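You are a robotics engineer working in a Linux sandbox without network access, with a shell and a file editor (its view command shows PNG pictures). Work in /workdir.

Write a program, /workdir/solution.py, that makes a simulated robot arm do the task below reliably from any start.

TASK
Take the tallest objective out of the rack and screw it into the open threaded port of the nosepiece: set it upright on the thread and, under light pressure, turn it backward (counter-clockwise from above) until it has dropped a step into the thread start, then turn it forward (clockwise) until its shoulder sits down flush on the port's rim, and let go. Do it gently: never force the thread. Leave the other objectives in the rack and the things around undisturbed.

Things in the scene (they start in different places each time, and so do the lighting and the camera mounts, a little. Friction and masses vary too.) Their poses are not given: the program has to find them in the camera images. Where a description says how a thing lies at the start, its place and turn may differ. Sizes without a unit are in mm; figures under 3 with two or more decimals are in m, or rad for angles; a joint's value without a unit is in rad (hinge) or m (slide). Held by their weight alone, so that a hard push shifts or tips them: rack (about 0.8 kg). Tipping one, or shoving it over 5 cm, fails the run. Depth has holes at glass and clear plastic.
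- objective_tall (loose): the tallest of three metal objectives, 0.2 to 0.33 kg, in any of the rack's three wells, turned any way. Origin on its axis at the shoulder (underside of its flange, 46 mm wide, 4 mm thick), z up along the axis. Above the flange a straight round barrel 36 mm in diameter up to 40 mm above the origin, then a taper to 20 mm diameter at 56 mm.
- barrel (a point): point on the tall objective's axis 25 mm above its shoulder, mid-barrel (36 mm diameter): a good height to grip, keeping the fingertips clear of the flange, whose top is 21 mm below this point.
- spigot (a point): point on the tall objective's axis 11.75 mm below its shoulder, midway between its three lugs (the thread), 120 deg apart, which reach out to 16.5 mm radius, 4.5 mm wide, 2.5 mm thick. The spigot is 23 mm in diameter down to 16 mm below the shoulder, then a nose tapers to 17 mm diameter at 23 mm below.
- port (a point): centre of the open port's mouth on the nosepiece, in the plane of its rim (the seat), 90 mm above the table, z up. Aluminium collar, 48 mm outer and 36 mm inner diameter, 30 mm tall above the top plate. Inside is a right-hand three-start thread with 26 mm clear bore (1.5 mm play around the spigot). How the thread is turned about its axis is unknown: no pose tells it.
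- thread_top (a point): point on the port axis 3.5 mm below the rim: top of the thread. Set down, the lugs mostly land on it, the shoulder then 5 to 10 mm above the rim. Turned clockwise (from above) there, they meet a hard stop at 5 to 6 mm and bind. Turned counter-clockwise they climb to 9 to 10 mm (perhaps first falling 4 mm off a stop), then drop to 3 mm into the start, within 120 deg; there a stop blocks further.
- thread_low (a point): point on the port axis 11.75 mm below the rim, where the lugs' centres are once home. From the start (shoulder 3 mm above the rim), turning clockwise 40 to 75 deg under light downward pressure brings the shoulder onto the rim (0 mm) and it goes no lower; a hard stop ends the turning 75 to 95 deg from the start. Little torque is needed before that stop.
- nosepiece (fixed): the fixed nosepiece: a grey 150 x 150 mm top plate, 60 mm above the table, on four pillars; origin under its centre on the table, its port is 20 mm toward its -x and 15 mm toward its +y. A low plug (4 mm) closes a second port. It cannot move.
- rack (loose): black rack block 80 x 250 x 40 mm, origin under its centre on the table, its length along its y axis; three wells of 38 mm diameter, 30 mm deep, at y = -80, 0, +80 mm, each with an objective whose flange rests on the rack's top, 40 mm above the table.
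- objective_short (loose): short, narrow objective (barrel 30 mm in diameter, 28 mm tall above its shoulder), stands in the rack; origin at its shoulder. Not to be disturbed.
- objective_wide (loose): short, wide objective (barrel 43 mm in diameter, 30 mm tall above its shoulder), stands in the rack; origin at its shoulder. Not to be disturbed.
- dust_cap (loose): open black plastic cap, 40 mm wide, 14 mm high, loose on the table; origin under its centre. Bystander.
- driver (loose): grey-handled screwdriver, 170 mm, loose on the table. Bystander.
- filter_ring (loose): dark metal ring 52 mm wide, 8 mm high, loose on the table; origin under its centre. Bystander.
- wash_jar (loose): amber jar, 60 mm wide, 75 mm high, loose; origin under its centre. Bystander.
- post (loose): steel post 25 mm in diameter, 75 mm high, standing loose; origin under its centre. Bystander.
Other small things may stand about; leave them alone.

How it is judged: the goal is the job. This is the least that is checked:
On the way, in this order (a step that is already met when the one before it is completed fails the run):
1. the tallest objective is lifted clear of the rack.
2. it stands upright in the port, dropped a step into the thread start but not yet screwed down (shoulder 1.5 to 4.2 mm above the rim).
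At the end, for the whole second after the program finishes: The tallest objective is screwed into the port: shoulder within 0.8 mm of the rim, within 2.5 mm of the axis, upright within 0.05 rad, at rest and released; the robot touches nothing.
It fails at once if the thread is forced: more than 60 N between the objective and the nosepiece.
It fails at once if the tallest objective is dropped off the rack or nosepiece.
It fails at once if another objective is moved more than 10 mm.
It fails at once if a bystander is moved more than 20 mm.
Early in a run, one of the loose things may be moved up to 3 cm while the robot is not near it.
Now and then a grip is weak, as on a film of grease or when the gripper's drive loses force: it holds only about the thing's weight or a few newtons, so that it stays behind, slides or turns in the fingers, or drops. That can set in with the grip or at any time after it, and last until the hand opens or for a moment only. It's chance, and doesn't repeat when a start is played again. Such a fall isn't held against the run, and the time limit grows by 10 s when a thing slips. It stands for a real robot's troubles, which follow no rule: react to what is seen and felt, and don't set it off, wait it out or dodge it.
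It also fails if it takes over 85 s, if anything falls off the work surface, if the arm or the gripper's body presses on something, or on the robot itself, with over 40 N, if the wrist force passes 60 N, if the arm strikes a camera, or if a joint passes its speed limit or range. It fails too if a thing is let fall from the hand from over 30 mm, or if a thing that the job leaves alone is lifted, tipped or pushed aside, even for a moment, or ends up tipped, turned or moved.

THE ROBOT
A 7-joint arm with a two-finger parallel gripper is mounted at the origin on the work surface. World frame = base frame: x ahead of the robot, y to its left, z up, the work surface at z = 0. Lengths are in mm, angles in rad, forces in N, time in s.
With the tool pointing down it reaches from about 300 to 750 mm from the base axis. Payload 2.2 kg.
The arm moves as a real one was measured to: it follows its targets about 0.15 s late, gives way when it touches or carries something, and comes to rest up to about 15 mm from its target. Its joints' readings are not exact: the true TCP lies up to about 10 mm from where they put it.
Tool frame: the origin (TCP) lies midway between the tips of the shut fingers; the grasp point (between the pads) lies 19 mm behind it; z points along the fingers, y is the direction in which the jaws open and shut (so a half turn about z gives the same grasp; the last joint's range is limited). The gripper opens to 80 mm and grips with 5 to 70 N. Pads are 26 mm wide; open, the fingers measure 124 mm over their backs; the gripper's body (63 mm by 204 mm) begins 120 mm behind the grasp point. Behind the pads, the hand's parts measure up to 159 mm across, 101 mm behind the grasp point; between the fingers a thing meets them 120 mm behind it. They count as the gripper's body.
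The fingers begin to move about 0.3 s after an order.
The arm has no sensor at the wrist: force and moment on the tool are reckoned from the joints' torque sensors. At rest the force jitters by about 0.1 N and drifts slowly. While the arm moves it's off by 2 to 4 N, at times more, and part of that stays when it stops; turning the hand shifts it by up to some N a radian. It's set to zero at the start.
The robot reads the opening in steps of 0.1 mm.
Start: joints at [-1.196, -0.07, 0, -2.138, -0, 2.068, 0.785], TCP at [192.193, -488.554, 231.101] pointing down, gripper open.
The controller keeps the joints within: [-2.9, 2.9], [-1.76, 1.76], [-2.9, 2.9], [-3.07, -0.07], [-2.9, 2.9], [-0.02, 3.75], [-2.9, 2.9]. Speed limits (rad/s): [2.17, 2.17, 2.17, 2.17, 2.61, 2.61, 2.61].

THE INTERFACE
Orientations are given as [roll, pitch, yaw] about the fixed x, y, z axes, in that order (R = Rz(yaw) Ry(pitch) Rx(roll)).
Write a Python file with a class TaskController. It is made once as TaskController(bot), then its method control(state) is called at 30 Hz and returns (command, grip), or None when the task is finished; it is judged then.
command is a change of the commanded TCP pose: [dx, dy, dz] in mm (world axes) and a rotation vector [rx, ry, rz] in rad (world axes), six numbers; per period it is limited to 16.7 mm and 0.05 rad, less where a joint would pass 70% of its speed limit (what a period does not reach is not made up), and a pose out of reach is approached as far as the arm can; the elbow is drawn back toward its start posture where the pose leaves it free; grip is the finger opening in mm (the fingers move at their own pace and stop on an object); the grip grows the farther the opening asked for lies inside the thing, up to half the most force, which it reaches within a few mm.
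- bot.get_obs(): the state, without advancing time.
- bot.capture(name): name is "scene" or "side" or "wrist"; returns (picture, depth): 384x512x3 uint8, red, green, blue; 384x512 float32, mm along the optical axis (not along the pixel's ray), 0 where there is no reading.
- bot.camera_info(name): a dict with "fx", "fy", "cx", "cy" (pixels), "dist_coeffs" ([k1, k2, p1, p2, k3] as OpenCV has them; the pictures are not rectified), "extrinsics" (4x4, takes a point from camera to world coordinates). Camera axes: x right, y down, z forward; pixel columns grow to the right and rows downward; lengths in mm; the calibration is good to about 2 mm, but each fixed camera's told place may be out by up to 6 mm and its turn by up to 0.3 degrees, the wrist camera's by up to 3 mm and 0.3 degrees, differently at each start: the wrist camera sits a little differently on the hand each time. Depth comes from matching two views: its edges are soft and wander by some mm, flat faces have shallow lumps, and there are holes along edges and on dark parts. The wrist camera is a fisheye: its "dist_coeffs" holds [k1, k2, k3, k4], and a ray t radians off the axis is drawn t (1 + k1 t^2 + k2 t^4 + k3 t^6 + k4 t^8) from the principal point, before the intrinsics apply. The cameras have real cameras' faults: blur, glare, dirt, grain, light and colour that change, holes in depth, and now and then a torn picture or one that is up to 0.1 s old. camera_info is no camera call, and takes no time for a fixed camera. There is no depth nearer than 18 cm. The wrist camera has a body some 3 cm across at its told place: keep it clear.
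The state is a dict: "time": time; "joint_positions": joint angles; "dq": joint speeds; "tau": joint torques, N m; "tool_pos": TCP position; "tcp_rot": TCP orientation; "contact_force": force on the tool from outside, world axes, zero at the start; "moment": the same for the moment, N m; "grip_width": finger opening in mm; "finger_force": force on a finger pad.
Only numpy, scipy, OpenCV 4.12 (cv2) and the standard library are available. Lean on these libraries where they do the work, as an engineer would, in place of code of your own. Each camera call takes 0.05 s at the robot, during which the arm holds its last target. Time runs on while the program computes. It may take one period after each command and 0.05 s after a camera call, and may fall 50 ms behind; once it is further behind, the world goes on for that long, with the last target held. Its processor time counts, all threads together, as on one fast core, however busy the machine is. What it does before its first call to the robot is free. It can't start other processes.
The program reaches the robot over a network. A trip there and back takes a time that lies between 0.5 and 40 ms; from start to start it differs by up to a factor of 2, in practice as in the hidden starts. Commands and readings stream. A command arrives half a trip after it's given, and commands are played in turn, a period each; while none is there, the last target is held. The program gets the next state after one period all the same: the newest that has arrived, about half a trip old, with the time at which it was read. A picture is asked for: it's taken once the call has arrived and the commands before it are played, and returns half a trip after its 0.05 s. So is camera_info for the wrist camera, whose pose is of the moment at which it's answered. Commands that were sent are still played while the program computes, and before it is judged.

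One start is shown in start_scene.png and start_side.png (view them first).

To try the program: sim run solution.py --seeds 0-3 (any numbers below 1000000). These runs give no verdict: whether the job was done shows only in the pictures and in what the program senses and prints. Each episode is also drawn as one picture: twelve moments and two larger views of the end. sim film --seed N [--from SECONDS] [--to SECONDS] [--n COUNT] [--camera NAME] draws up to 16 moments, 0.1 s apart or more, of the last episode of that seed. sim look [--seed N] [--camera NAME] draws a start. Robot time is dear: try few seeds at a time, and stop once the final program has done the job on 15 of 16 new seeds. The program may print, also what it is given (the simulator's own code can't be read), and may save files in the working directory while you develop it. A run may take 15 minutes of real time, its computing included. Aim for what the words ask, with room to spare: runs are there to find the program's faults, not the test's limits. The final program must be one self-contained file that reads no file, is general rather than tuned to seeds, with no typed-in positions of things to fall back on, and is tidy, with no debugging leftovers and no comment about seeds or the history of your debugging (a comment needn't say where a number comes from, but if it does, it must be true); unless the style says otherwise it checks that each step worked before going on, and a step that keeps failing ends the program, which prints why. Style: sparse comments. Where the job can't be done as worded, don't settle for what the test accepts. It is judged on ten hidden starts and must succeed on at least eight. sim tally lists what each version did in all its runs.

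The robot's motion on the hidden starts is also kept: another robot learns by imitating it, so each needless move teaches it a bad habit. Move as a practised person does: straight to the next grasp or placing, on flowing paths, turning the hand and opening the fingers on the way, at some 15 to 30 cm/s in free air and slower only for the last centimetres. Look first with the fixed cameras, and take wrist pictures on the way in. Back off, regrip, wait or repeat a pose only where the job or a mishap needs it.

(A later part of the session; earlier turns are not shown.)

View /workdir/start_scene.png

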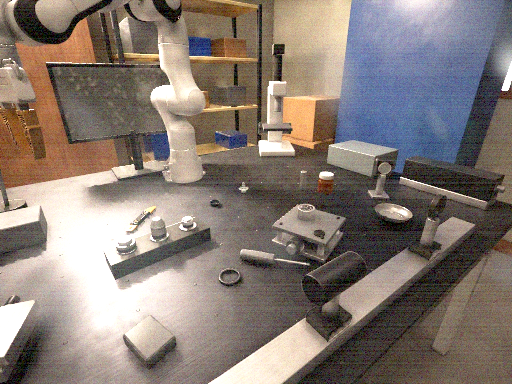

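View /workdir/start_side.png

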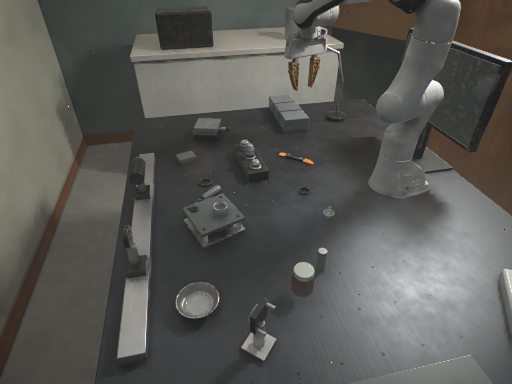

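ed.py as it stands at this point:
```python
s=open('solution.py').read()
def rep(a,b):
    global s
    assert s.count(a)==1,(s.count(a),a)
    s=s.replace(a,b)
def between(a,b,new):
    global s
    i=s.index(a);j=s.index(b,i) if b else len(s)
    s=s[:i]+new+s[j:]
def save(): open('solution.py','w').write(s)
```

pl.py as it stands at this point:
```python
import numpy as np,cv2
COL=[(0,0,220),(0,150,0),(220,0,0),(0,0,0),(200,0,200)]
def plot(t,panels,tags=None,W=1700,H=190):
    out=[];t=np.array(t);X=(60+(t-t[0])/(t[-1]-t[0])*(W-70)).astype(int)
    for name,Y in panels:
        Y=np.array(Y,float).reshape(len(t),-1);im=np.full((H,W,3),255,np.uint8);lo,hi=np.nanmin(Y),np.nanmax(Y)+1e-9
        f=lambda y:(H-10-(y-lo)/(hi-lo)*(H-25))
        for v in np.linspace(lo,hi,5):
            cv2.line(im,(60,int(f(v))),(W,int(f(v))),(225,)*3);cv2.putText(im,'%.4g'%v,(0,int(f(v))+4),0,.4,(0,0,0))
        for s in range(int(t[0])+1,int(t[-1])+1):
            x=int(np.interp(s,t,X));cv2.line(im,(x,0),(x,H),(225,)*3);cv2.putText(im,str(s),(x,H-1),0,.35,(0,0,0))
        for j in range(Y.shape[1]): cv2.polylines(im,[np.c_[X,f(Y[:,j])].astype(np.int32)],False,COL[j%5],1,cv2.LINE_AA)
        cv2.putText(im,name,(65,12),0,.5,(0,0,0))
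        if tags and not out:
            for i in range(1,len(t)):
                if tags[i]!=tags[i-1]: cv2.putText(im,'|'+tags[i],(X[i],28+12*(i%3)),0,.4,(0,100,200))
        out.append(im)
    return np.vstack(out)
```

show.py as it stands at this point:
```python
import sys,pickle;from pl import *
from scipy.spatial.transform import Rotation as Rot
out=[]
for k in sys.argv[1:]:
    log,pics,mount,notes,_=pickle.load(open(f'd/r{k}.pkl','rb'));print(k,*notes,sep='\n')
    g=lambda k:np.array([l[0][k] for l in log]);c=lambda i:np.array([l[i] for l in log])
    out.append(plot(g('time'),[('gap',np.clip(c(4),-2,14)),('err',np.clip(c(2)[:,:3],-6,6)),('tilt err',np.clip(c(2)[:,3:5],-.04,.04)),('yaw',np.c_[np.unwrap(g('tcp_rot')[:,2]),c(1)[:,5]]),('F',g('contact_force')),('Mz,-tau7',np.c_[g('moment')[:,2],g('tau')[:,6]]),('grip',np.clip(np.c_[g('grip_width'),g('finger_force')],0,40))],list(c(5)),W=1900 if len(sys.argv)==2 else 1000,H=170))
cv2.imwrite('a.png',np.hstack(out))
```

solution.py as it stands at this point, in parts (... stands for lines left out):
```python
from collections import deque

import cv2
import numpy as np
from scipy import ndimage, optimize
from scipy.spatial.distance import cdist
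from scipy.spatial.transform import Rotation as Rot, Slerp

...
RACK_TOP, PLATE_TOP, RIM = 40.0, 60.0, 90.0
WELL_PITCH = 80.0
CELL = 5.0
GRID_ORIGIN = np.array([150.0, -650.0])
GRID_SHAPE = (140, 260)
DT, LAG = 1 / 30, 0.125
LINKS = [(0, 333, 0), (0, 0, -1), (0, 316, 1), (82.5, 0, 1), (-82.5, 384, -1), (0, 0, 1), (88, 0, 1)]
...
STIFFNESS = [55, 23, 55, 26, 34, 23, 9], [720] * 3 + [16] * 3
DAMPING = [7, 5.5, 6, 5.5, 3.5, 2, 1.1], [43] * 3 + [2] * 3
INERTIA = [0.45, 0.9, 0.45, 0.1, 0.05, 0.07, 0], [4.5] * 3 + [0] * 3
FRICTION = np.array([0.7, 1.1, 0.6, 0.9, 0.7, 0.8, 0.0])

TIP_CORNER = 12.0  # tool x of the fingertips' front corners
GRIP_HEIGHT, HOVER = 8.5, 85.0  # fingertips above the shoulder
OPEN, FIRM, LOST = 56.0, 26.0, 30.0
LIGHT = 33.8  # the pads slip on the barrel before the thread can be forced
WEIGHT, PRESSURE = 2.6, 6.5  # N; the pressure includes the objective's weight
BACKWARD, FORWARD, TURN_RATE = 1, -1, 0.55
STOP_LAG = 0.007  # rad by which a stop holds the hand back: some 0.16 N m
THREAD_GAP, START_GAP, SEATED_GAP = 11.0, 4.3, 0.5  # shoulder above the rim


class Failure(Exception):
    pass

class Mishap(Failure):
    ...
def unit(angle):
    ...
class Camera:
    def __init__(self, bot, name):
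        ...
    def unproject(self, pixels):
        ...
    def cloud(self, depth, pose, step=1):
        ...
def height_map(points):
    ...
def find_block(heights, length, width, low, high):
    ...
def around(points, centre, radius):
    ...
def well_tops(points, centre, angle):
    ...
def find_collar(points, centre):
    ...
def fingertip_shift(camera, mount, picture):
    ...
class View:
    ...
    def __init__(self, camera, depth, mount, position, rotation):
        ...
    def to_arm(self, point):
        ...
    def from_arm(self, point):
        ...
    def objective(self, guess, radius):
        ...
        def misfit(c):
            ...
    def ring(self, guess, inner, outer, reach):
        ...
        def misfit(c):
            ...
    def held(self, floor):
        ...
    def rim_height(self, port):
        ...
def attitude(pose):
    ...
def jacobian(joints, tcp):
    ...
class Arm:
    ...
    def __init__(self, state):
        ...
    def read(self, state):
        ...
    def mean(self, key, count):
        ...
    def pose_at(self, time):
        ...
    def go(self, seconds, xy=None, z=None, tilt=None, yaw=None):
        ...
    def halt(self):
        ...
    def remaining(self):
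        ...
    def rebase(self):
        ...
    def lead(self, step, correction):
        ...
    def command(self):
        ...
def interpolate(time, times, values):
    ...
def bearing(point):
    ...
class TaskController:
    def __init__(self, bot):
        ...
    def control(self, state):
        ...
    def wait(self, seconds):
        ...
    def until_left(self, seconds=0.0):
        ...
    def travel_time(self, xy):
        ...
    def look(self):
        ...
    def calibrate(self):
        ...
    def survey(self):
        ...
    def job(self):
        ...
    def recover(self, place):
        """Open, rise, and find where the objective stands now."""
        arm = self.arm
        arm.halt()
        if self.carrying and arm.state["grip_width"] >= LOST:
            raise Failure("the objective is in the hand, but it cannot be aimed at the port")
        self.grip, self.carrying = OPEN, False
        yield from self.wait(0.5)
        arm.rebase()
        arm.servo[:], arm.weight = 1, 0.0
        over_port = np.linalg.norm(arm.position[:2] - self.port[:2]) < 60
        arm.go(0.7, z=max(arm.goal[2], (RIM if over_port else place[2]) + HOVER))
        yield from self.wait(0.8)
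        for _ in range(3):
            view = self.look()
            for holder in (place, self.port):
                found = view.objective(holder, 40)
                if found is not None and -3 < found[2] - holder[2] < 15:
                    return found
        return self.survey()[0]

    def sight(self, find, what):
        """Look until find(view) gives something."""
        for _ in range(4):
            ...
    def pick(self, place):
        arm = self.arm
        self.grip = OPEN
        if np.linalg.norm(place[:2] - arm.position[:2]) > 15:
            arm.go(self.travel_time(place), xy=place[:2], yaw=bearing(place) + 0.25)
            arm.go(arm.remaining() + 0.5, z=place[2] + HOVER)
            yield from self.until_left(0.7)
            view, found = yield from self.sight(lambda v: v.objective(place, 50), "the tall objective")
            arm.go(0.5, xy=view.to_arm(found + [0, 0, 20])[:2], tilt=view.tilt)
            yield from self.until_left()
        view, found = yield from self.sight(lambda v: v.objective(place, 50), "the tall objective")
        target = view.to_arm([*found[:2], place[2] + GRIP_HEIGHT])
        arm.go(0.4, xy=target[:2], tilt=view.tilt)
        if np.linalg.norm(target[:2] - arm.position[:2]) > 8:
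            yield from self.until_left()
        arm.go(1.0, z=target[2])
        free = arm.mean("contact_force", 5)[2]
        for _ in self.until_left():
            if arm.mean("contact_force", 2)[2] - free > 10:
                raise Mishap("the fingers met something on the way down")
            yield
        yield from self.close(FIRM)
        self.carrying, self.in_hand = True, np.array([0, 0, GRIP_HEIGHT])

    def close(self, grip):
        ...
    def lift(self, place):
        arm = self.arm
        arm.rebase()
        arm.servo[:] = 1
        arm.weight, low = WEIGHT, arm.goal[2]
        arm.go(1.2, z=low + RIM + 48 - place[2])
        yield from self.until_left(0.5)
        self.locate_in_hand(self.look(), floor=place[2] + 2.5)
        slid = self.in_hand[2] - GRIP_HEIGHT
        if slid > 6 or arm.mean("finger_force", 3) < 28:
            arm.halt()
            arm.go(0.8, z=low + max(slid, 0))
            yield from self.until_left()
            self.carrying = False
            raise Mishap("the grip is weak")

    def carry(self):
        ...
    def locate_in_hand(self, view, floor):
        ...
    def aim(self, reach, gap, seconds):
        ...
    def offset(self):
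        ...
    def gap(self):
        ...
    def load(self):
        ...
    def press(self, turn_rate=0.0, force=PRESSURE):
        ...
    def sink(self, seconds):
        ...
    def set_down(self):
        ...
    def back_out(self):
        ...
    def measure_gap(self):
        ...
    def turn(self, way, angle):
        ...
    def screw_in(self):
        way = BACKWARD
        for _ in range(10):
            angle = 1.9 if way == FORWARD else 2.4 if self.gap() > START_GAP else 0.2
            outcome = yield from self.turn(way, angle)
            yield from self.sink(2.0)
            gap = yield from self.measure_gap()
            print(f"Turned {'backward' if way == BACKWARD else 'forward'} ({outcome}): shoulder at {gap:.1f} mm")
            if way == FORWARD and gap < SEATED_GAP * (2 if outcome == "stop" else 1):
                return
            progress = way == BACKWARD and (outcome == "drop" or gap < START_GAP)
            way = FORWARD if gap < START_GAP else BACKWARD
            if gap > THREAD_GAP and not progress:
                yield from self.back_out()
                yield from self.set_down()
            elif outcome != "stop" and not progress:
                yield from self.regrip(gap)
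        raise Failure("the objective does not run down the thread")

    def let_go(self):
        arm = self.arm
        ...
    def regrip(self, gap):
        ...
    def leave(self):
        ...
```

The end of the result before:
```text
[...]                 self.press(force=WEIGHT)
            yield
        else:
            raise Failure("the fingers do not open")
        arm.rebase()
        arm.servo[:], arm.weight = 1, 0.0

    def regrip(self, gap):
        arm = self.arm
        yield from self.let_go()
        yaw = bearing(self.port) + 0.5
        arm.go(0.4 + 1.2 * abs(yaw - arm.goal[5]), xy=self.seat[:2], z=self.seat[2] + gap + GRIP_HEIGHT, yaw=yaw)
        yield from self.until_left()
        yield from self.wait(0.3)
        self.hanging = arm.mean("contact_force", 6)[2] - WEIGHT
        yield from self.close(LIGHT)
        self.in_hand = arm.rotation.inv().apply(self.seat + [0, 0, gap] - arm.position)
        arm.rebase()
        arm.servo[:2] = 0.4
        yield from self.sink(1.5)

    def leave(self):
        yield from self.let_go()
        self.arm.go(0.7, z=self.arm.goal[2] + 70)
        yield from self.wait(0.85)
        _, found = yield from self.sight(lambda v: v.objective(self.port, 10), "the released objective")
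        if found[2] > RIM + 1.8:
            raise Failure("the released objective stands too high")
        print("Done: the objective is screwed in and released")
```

```bash
cd /workdir; python3 - <<'E'
from ed import *
rep("LIGHT = 33.8","LIGHT = 34.3");rep("STOP_LAG = 0.007  # rad by which a stop holds the hand back: some 0.16 N m","STOP_LAG = 0.006  # rad by which a stop holds the hand back")
between("        yield from self.until_left(0.5)\n        self.locate","            arm.halt()",'''        weak = False
        while arm.remaining() > 0.5 and not weak:
            yield
            weak = arm.mean("finger_force", 3) < 20
        self.locate_in_hand(self.look(), floor=place[2] + 2.5)
        slid = self.in_hand[2] - GRIP_HEIGHT
        if weak or slid > 6 or arm.mean("finger_force", 3) < 28:
''')
rep('(2 if outcome == "stop" else 1)','(1.6 if outcome == "stop" else 1)')
rep('''                yield from self.regrip(gap)
''','''                yield from self.regrip(gap)
                # Once released, the objective may run down the thread by its own weight.
                if (yield from self.measure_gap()) < SEATED_GAP / 2:
                    return
''')
rep('''        return self.survey()[0]
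''','''        try:
            return self.survey()[0]
        except Failure:
            raise Failure("the objective stands neither in the rack nor in the port: it may have fallen") from None
''')
rep("from collections import deque\n",'"""Take the tallest objective from the rack and screw it into the nosepiece\'s open port."""\nfrom collections import deque\n')
rep("LINKS = [","# Per joint: offset, length, and twist in quarter turns.\nLINKS = [")
save()
from pl import *;import pickle
log=pickle.load(open('d/r1090145.pkl','rb'))[0];t=np.array([l[0]['time'] for l in log]);p=np.array([l[0]['tool_pos'] for l in log])
cv2.imwrite('a.png',plot(t[1:],[('speed',np.linalg.norm(np.diff(p,axis=0),axis=1)/np.diff(t)),('z',p[1:,2]),('cmd step',np.diff([l[3] for l in log],axis=0))],[l[5] for l in log[1:]],H=230))
E
sed -n '1,/^class Camera/p;/^class Arm/,/^class TaskC/p' solution.py
```

View /workdir/a.png

```text
"""Take the tallest objective from the rack and screw it into the nosepiece's open port."""
from collections import deque

import cv2
import numpy as np
from scipy import ndimage, optimize
from scipy.spatial.distance import cdist
from scipy.spatial.transform import Rotation as Rot, Slerp

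cv2.setNumThreads(1)

RACK_TOP, PLATE_TOP, RIM = 40.0, 60.0, 90.0
WELL_PITCH = 80.0
CELL = 5.0
GRID_ORIGIN = np.array([150.0, -650.0])
GRID_SHAPE = (140, 260)

DT, LAG = 1 / 30, 0.125
# Per joint: offset, length, and twist in quarter turns.
LINKS = [(0, 333, 0), (0, 0, -1), (0, 316, 1), (82.5, 0, 1), (-82.5, 384, -1), (0, 0, 1), (88, 0, 1)]
# Fitted to the arm's recorded motion, in SI units: per joint, then along and about the axes at the hand.
STIFFNESS = [55, 23, 55, 26, 34, 23, 9], [720] * 3 + [16] * 3
DAMPING = [7, 5.5, 6, 5.5, 3.5, 2, 1.1], [43] * 3 + [2] * 3
INERTIA = [0.45, 0.9, 0.45, 0.1, 0.05, 0.07, 0], [4.5] * 3 + [0] * 3
FRICTION = np.array([0.7, 1.1, 0.6, 0.9, 0.7, 0.8, 0.0])

TIP_CORNER = 12.0  # tool x of the fingertips' front corners
GRIP_HEIGHT, HOVER = 8.5, 85.0  # fingertips above the shoulder
OPEN, FIRM, LOST = 56.0, 26.0, 30.0
LIGHT = 34.3  # the pads slip on the barrel before the thread can be forced
WEIGHT, PRESSURE = 2.6, 6.5  # N; the pressure includes the objective's weight
BACKWARD, FORWARD, TURN_RATE = 1, -1, 0.55
STOP_LAG = 0.006  # rad by which a stop holds the hand back
THREAD_GAP, START_GAP, SEATED_GAP = 11.0, 4.3, 0.5  # shoulder above the rim


class Failure(Exception):
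    pass


class Mishap(Failure):
    """A failure after which another try makes sense."""


def unit(angle):
    return np.array([np.cos(angle), np.sin(angle)])


class Camera:
class Arm:
    """Follows a sum of overlapping smooth strokes in (x, y, z, tilt x, tilt y, yaw)."""

    def __init__(self, state):
        self.readings, self.plans, self.strokes = deque(maxlen=30), deque(maxlen=30), []
        self.read(state)
        self.plan = np.array([*self.position, 0, 0, state["tcp_rot"][2]])
        self.goal = self.plan.copy()
        self.sent = self.position, self.rotation
        self.trim, self.error, self.servo = np.zeros(6), np.zeros(6), np.ones(6)
        self.sliding, self.speeds, self.weight = np.zeros(7), np.zeros(7), 0.0

    def read(self, state):
        self.state, self.time = state, state["time"]
        self.position = np.array(state["tool_pos"], float)
        self.rotation = Rot.from_euler("xyz", state["tcp_rot"])
        if not self.readings or self.time > self.readings[-1]["time"]:
            self.readings.append(state)

    def mean(self, key, count):
        return np.mean([state[key] for state in list(self.readings)[-count:]], 0)

    def pose_at(self, time):
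        times = [state["time"] for state in self.readings]
        time = np.clip(time, times[0], times[-1])
        turns = Rot.from_euler("xyz", [state["tcp_rot"] for state in self.readings])
        return interpolate(time, times, [state["tool_pos"] for state in self.readings]), Slerp(times, turns)(time)

    def go(self, seconds, xy=None, z=None, tilt=None, yaw=None):
        goal = self.goal.copy()
        for part, value in ((slice(0, 2), xy), (2, z), (slice(3, 5), tilt), (5, yaw)):
            if value is not None:
                goal[part] = value
        shares = np.diff(-np.cos(np.linspace(0, np.pi, max(2, round(seconds / DT) + 1)))) / 2
        self.strokes.append(deque(np.outer(shares, goal - self.goal)))
        self.goal = goal

    def halt(self):
        self.strokes, self.goal = [], self.plan.copy()

    def remaining(self):
        return DT * max(map(len, self.strokes), default=0)

    def rebase(self):
        """Make the present place the planned one without moving the target."""
        self.halt()
        shift = self.position - self.plan[:3]
        self.plan[:3] += shift
        self.goal[:3] += shift
        self.trim[:3] -= shift
        self.plans.clear()

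    def lead(self, step, correction):
        """How far the target must be ahead of the plan to overcome friction, damping, inertia and load."""
        joints, metres = self.state["joint_positions"], np.array([1e-3] * 3 + [1] * 3)
        J = jacobian(joints, self.position)
        hand = jacobian(joints, self.position - self.rotation.apply([0, 0, 205])) * metres[:, None]
        K, D, M = (np.diag(own) + hand.T * shared @ hand for own, shared in (STIFFNESS, DAMPING, INERTIA))
        inverse = np.linalg.pinv(J)
        elbow = (np.eye(7) - inverse @ J) @ self.state["dq"] * DT * self.servo[3]
        wanted = inverse @ (step + correction) + elbow
        self.sliding = np.clip(self.sliding + np.clip(wanted / 0.001, -0.5, 0.5), -1, 1)
        acceleration = 0.6 * (inverse @ step / DT - self.speeds) / DT
        self.speeds += acceleration * DT
        torque = FRICTION * self.sliding + D @ self.speeds + M @ acceleration + J[2] * 1e-3 * self.weight
        return J @ np.linalg.solve(K, torque)

    def command(self):
        step = sum((stroke.popleft() for stroke in self.strokes), np.zeros(6))
        self.strokes = [stroke for stroke in self.strokes if stroke]
        self.plan = self.plan + step
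        self.plans.append((self.time, self.plan))

        due = interpolate(self.time - LAG, *zip(*self.plans))
        self.error = np.r_[due[:3] - self.position, (attitude(due) * self.rotation.inv()).as_rotvec()]
        calm = 1 / (1 + (np.linalg.norm((self.plan - due)[:3]) / 12) ** 2)
        correction = np.array([1, 1, 1, 1, 1, 0]) * self.servo * calm * self.error * DT
        self.trim += 1.7 * correction
        offset = self.trim + self.lead(self.servo[3] * step, 2 * self.servo[3] * correction)
        move = np.r_[self.plan[:3] + offset[:3] - self.sent[0],
                     (Rot.from_rotvec(offset[3:]) * attitude(self.plan) * self.sent[1].inv()).as_rotvec()]
        move /= max(1, np.linalg.norm(move[:3]) / 16, np.linalg.norm(move[3:]) / 0.048)
        self.sent = self.sent[0] + move[:3], Rot.from_rotvec(move[3:]) * self.sent[1]
        return move


def interpolate(time, times, values):
    return np.array([np.interp(time, times, column) for column in np.transpose(values)])


def bearing(point):
    return np.arctan2(point[1], point[0])


class TaskController:
```

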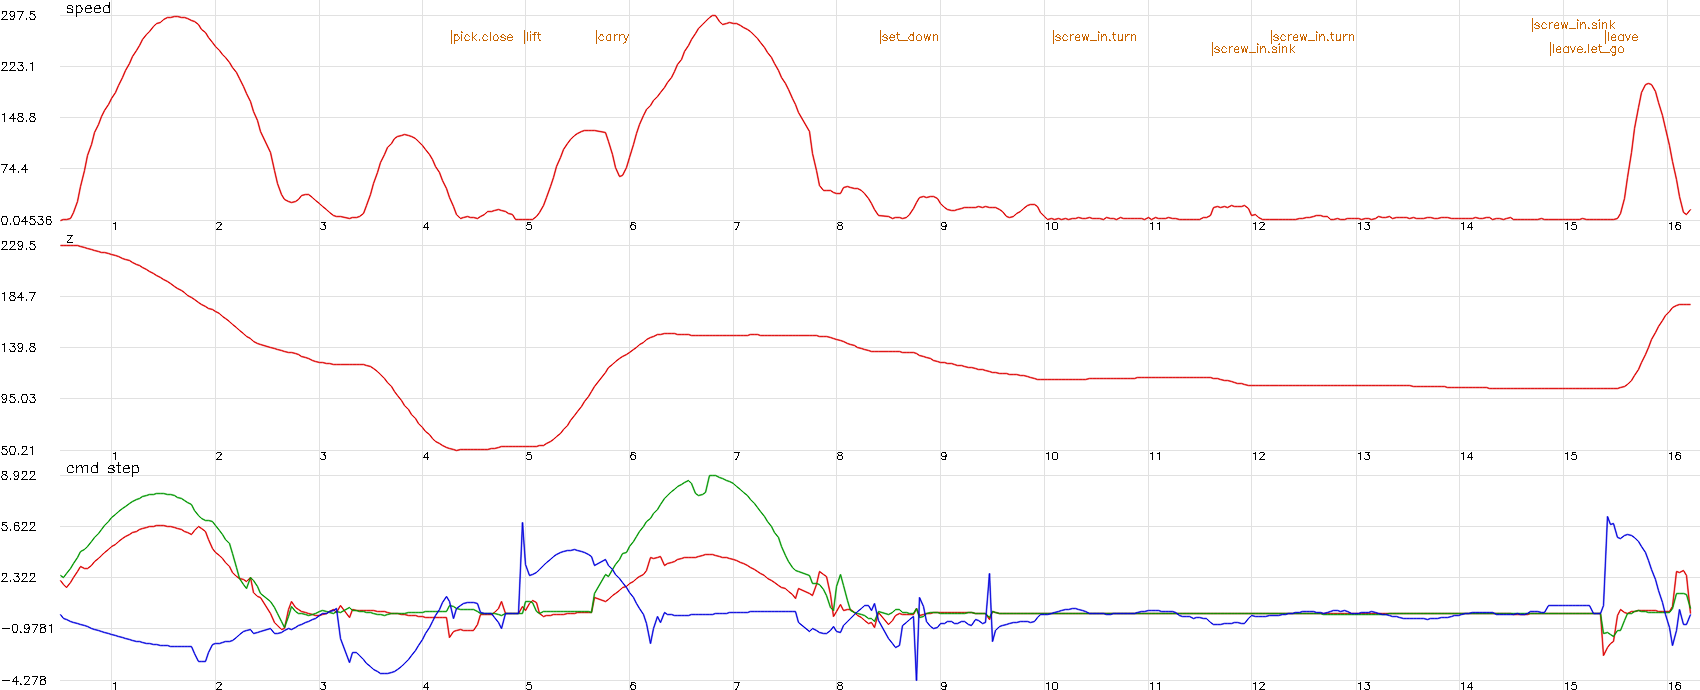

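```bash
cd /workdir; python3 - <<'E'
from ed import *
rep('''tilt=view.tilt)
            yield from self.until_left()
        view''','''tilt=view.tilt)
            yield from self.until_left(0.11)
        view''')
rep("        self.trim, self.error, self.servo = np.zeros(6), np.zeros(6), np.ones(6)\n","        self.trim, self.error = np.zeros(6), np.zeros(6)\n        self.servo = np.ones(6)  # share of feedback per axis, turned down in contact\n")
rep("# Fitted to the arm's recorded motion, in SI units: per joint, then along and about the axes at the hand.","# Model of the arm in SI units: per joint, then along and about the axes at the hand.")
save()
E
sim run solution.py --seeds 100-107 | grep -v "printed"
```

```text
seed 100: ran (17.8 s, 0.23 s of it while the program computed)
  peaks (forces smoothed over 0.04 s; joint_speed as a share of its limit): {'wrist_N': 8.61, 'joint_speed': 0.25}
    Turned backward (drop): shoulder at 1.7 mm
    Turned forward (level): shoulder at -0.5 mm
    Done: the objective is screwed in and released
seed 101: ran (18.12 s, 0.22 s of it while the program computed)
  peaks (forces smoothed over 0.04 s; joint_speed as a share of its limit): {'wrist_N': 8.37, 'joint_speed': 0.22}
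    Turned backward (drop): shoulder at 2.0 mm
    Turned forward (level): shoulder at -0.1 mm
    Done: the objective is screwed in and released
seed 102: ran (19.15 s, 0.25 s of it while the program computed)
  peaks (forces smoothed over 0.04 s; joint_speed as a share of its limit): {'wrist_N': 9.33, 'joint_speed': 0.21}
    Turned backward (stop): shoulder at 8.8 mm
    Turned backward (stop): shoulder at 9.3 mm
    Turned backward (drop): shoulder at 2.3 mm
    Turned forward (level): shoulder at -0.2 mm
    Done: the objective is screwed in and released
seed 103: ran (17.97 s, 0.23 s of it while the program computed)
  peaks (forces smoothed over 0.04 s; joint_speed as a share of its limit): {'wrist_N': 6.21, 'joint_speed': 0.25}
    Turned backward (drop): shoulder at 2.1 mm
    Turned forward (level): shoulder at -0.4 mm
    Done: the objective is screwed in and released
seed 104: ran (17.24 s, 0.22 s of it while the program computed)
  peaks (forces smoothed over 0.04 s; joint_speed as a share of its limit): {'wrist_N': 6.29, 'joint_speed': 0.21}
    Turned backward (range): shoulder at 2.1 mm
    Turned forward (stop): shoulder at 2.2 mm
    Turned forward (stop): shoulder at 1.7 mm
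    Turned forward (stop): shoulder at 0.8 mm
    Done: the objective is screwed in and released
seed 105: ran (24.49 s, 0.22 s of it while the program computed)
  peaks (forces smoothed over 0.04 s; joint_speed as a share of its limit): {'wrist_N': 11.69, 'joint_speed': 0.25}
    Turned backward (stop): shoulder at 7.4 mm
    Turned backward (stop): shoulder at 6.8 mm
    Turned backward (stop): shoulder at 6.2 mm
    Turned backward (stop): shoulder at 7.3 mm
    Turned backward (stop): shoulder at 9.7 mm
    Turned backward (stop): shoulder at 7.0 mm
    Turned backward (stop): shoulder at 8.0 mm
    Turned backward (stop): shoulder at 9.4 mm
    Turned backward (stop): shoulder at 10.6 mm
    Turned backward (stop): shoulder at 11.7 mm
    Stopped: the objective does not run down the thread
seed 106: ran (19.72 s, 0.22 s of it while the program computed)
  peaks (forces smoothed over 0.04 s; joint_speed as a share of its limit): {'wrist_N': 9.3, 'joint_speed': 0.22}
    Turned backward (drop): shoulder at 5.6 mm
    Turned backward (drop): shoulder at 2.5 mm
    Turned forward (level): shoulder at -0.0 mm
    Done: the objective is screwed in and released
seed 107: ran (20.18 s, 0.23 s of it while the program computed)
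  peaks (forces smoothed over 0.04 s; joint_speed as a share of its limit): {'wrist_N': 8.89, 'joint_speed': 0.22}
    Turned backward (drop): shoulder at 5.0 mm
    Turned backward (drop): shoulder at 2.1 mm
    Turned forward (level): shoulder at -0.2 mm
    Done: the objective is screwed in and released
seed 100 drawn, picture: /workdir/pics/film_37_100.png
seed 101 drawn, picture: /workdir/pics/film_37_101.png
seed 102 drawn, picture: /workdir/pics/film_37_102.png
seed 103 drawn, picture: /workdir/pics/film_37_103.png
seed 104 drawn, picture: /workdir/pics/film_37_104.png
seed 105 drawn, picture: /workdir/pics/film_37_105.png
seed 106 drawn, picture: /workdir/pics/film_37_106.png
seed 107 drawn, picture: /workdir/pics/film_37_107.png
8 run
```

```bash
cd /workdir; cat solution.py tail.py > dev.py; sim run dev.py --seeds 104-105 | grep -v "printed\|drawn" | tee o.txt; python3 show.py $(grep -o 'log [0-9]*' o.txt | cut -c5-)
```

View /workdir/a.png

View /workdir/pics/film_37_105.png

```text
seed 104: ran (17.29 s, 0.27 s of it while the program computed)
  peaks (forces smoothed over 0.04 s; joint_speed as a share of its limit): {'wrist_N': 6.04, 'joint_speed': 0.21}
    Turned backward (range): shoulder at 2.2 mm
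    Turned forward (stop): shoulder at 2.3 mm
    Turned forward (stop): shoulder at 1.7 mm
    Turned forward (stop): shoulder at 0.8 mm
    Done: the objective is screwed in and released
    log 1122721 | 15.99 objective [628.62 274.61  89.72] [630.91 274.03  95.53]
seed 105: ran (17.08 s, 0.28 s of it while the program computed)
  peaks (forces smoothed over 0.04 s; joint_speed as a share of its limit): {'wrist_N': 5.82, 'joint_speed': 0.2}
    Turned backward (range): shoulder at 2.2 mm
    Turned forward (stop): shoulder at 2.2 mm
    Turned forward (stop): shoulder at 1.6 mm
    Turned forward (stop): shoulder at 0.7 mm
    Done: the objective is screwed in and released
    log 1098467 | 15.78 objective [615.29 117.86  89.64] [617.31 117.07  95.45]
2 run
1122721
2.38 objective [ 518.6  -306.66   39.49] [ 519.88 -309.25   44.78]
3.05 objective [ 518.54 -305.62   39.7 ] [ 519.61 -307.58   44.96]
5.52 held [ 519.59 -307.1    95.53] [-0.42 -1.36  8.25]
8.25 ring [628.98 276.84  90.  ] [630.63 276.61  95.82]
8.25 held [615.04 254.84 136.91] [-0.21 -1.04  8.82]
9.01 ring [628.27 276.52  90.  ] [629.46 276.37  95.8 ]
9.01 held [629.98 275.32 121.86] [-0.37 -1.16  8.31]
11.54 held [630.13 276.56  92.33] [-0.33 -0.35  8.17]
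12.54 held [630.91 276.91  92.35] [ 0.24 -0.77  8.13]
13.60 held [630.97 276.08  91.68] [-0.13 -0.48  8.22]
14.59 held [631.25 275.06  90.74] [0.29 0.36 8.16]
15.99 objective [628.62 274.61  89.72] [630.91 274.03  95.53]
1098467
2.71 objective [ 571.59 -237.93   39.54] [ 573.1  -239.94   45.14]
3.38 objective [ 572.11 -237.52   39.46] [ 573.42 -239.11   45.08]
5.84 held [ 572.6  -238.73   94.8 ] [-1.61 -1.09  9.11]
7.61 ring [614.83 119.62  90.  ] [616.21 119.15  95.82]
7.61 held [596.61  96.23 137.02] [-1.52 -1.    9.24]
8.38 ring [615.06 119.47  90.  ] [616.07 119.15  95.66]
8.38 held [616.47 118.   121.58] [-1.41 -0.8   9.13]
10.97 held [616.06 120.24  92.21] [-1.9   0.1   9.04]
12.31 held [617.02 119.52  92.13] [-1.96 -0.57  9.04]
13.34 held [617.04 118.7   91.45] [-2.35 -0.9   9.2 ]
14.38 held [616.72 117.73  90.65] [-2.   -0.34  9.24]
15.78 objective [615.29 117.86  89.64] [617.31 117.07  95.45]
```

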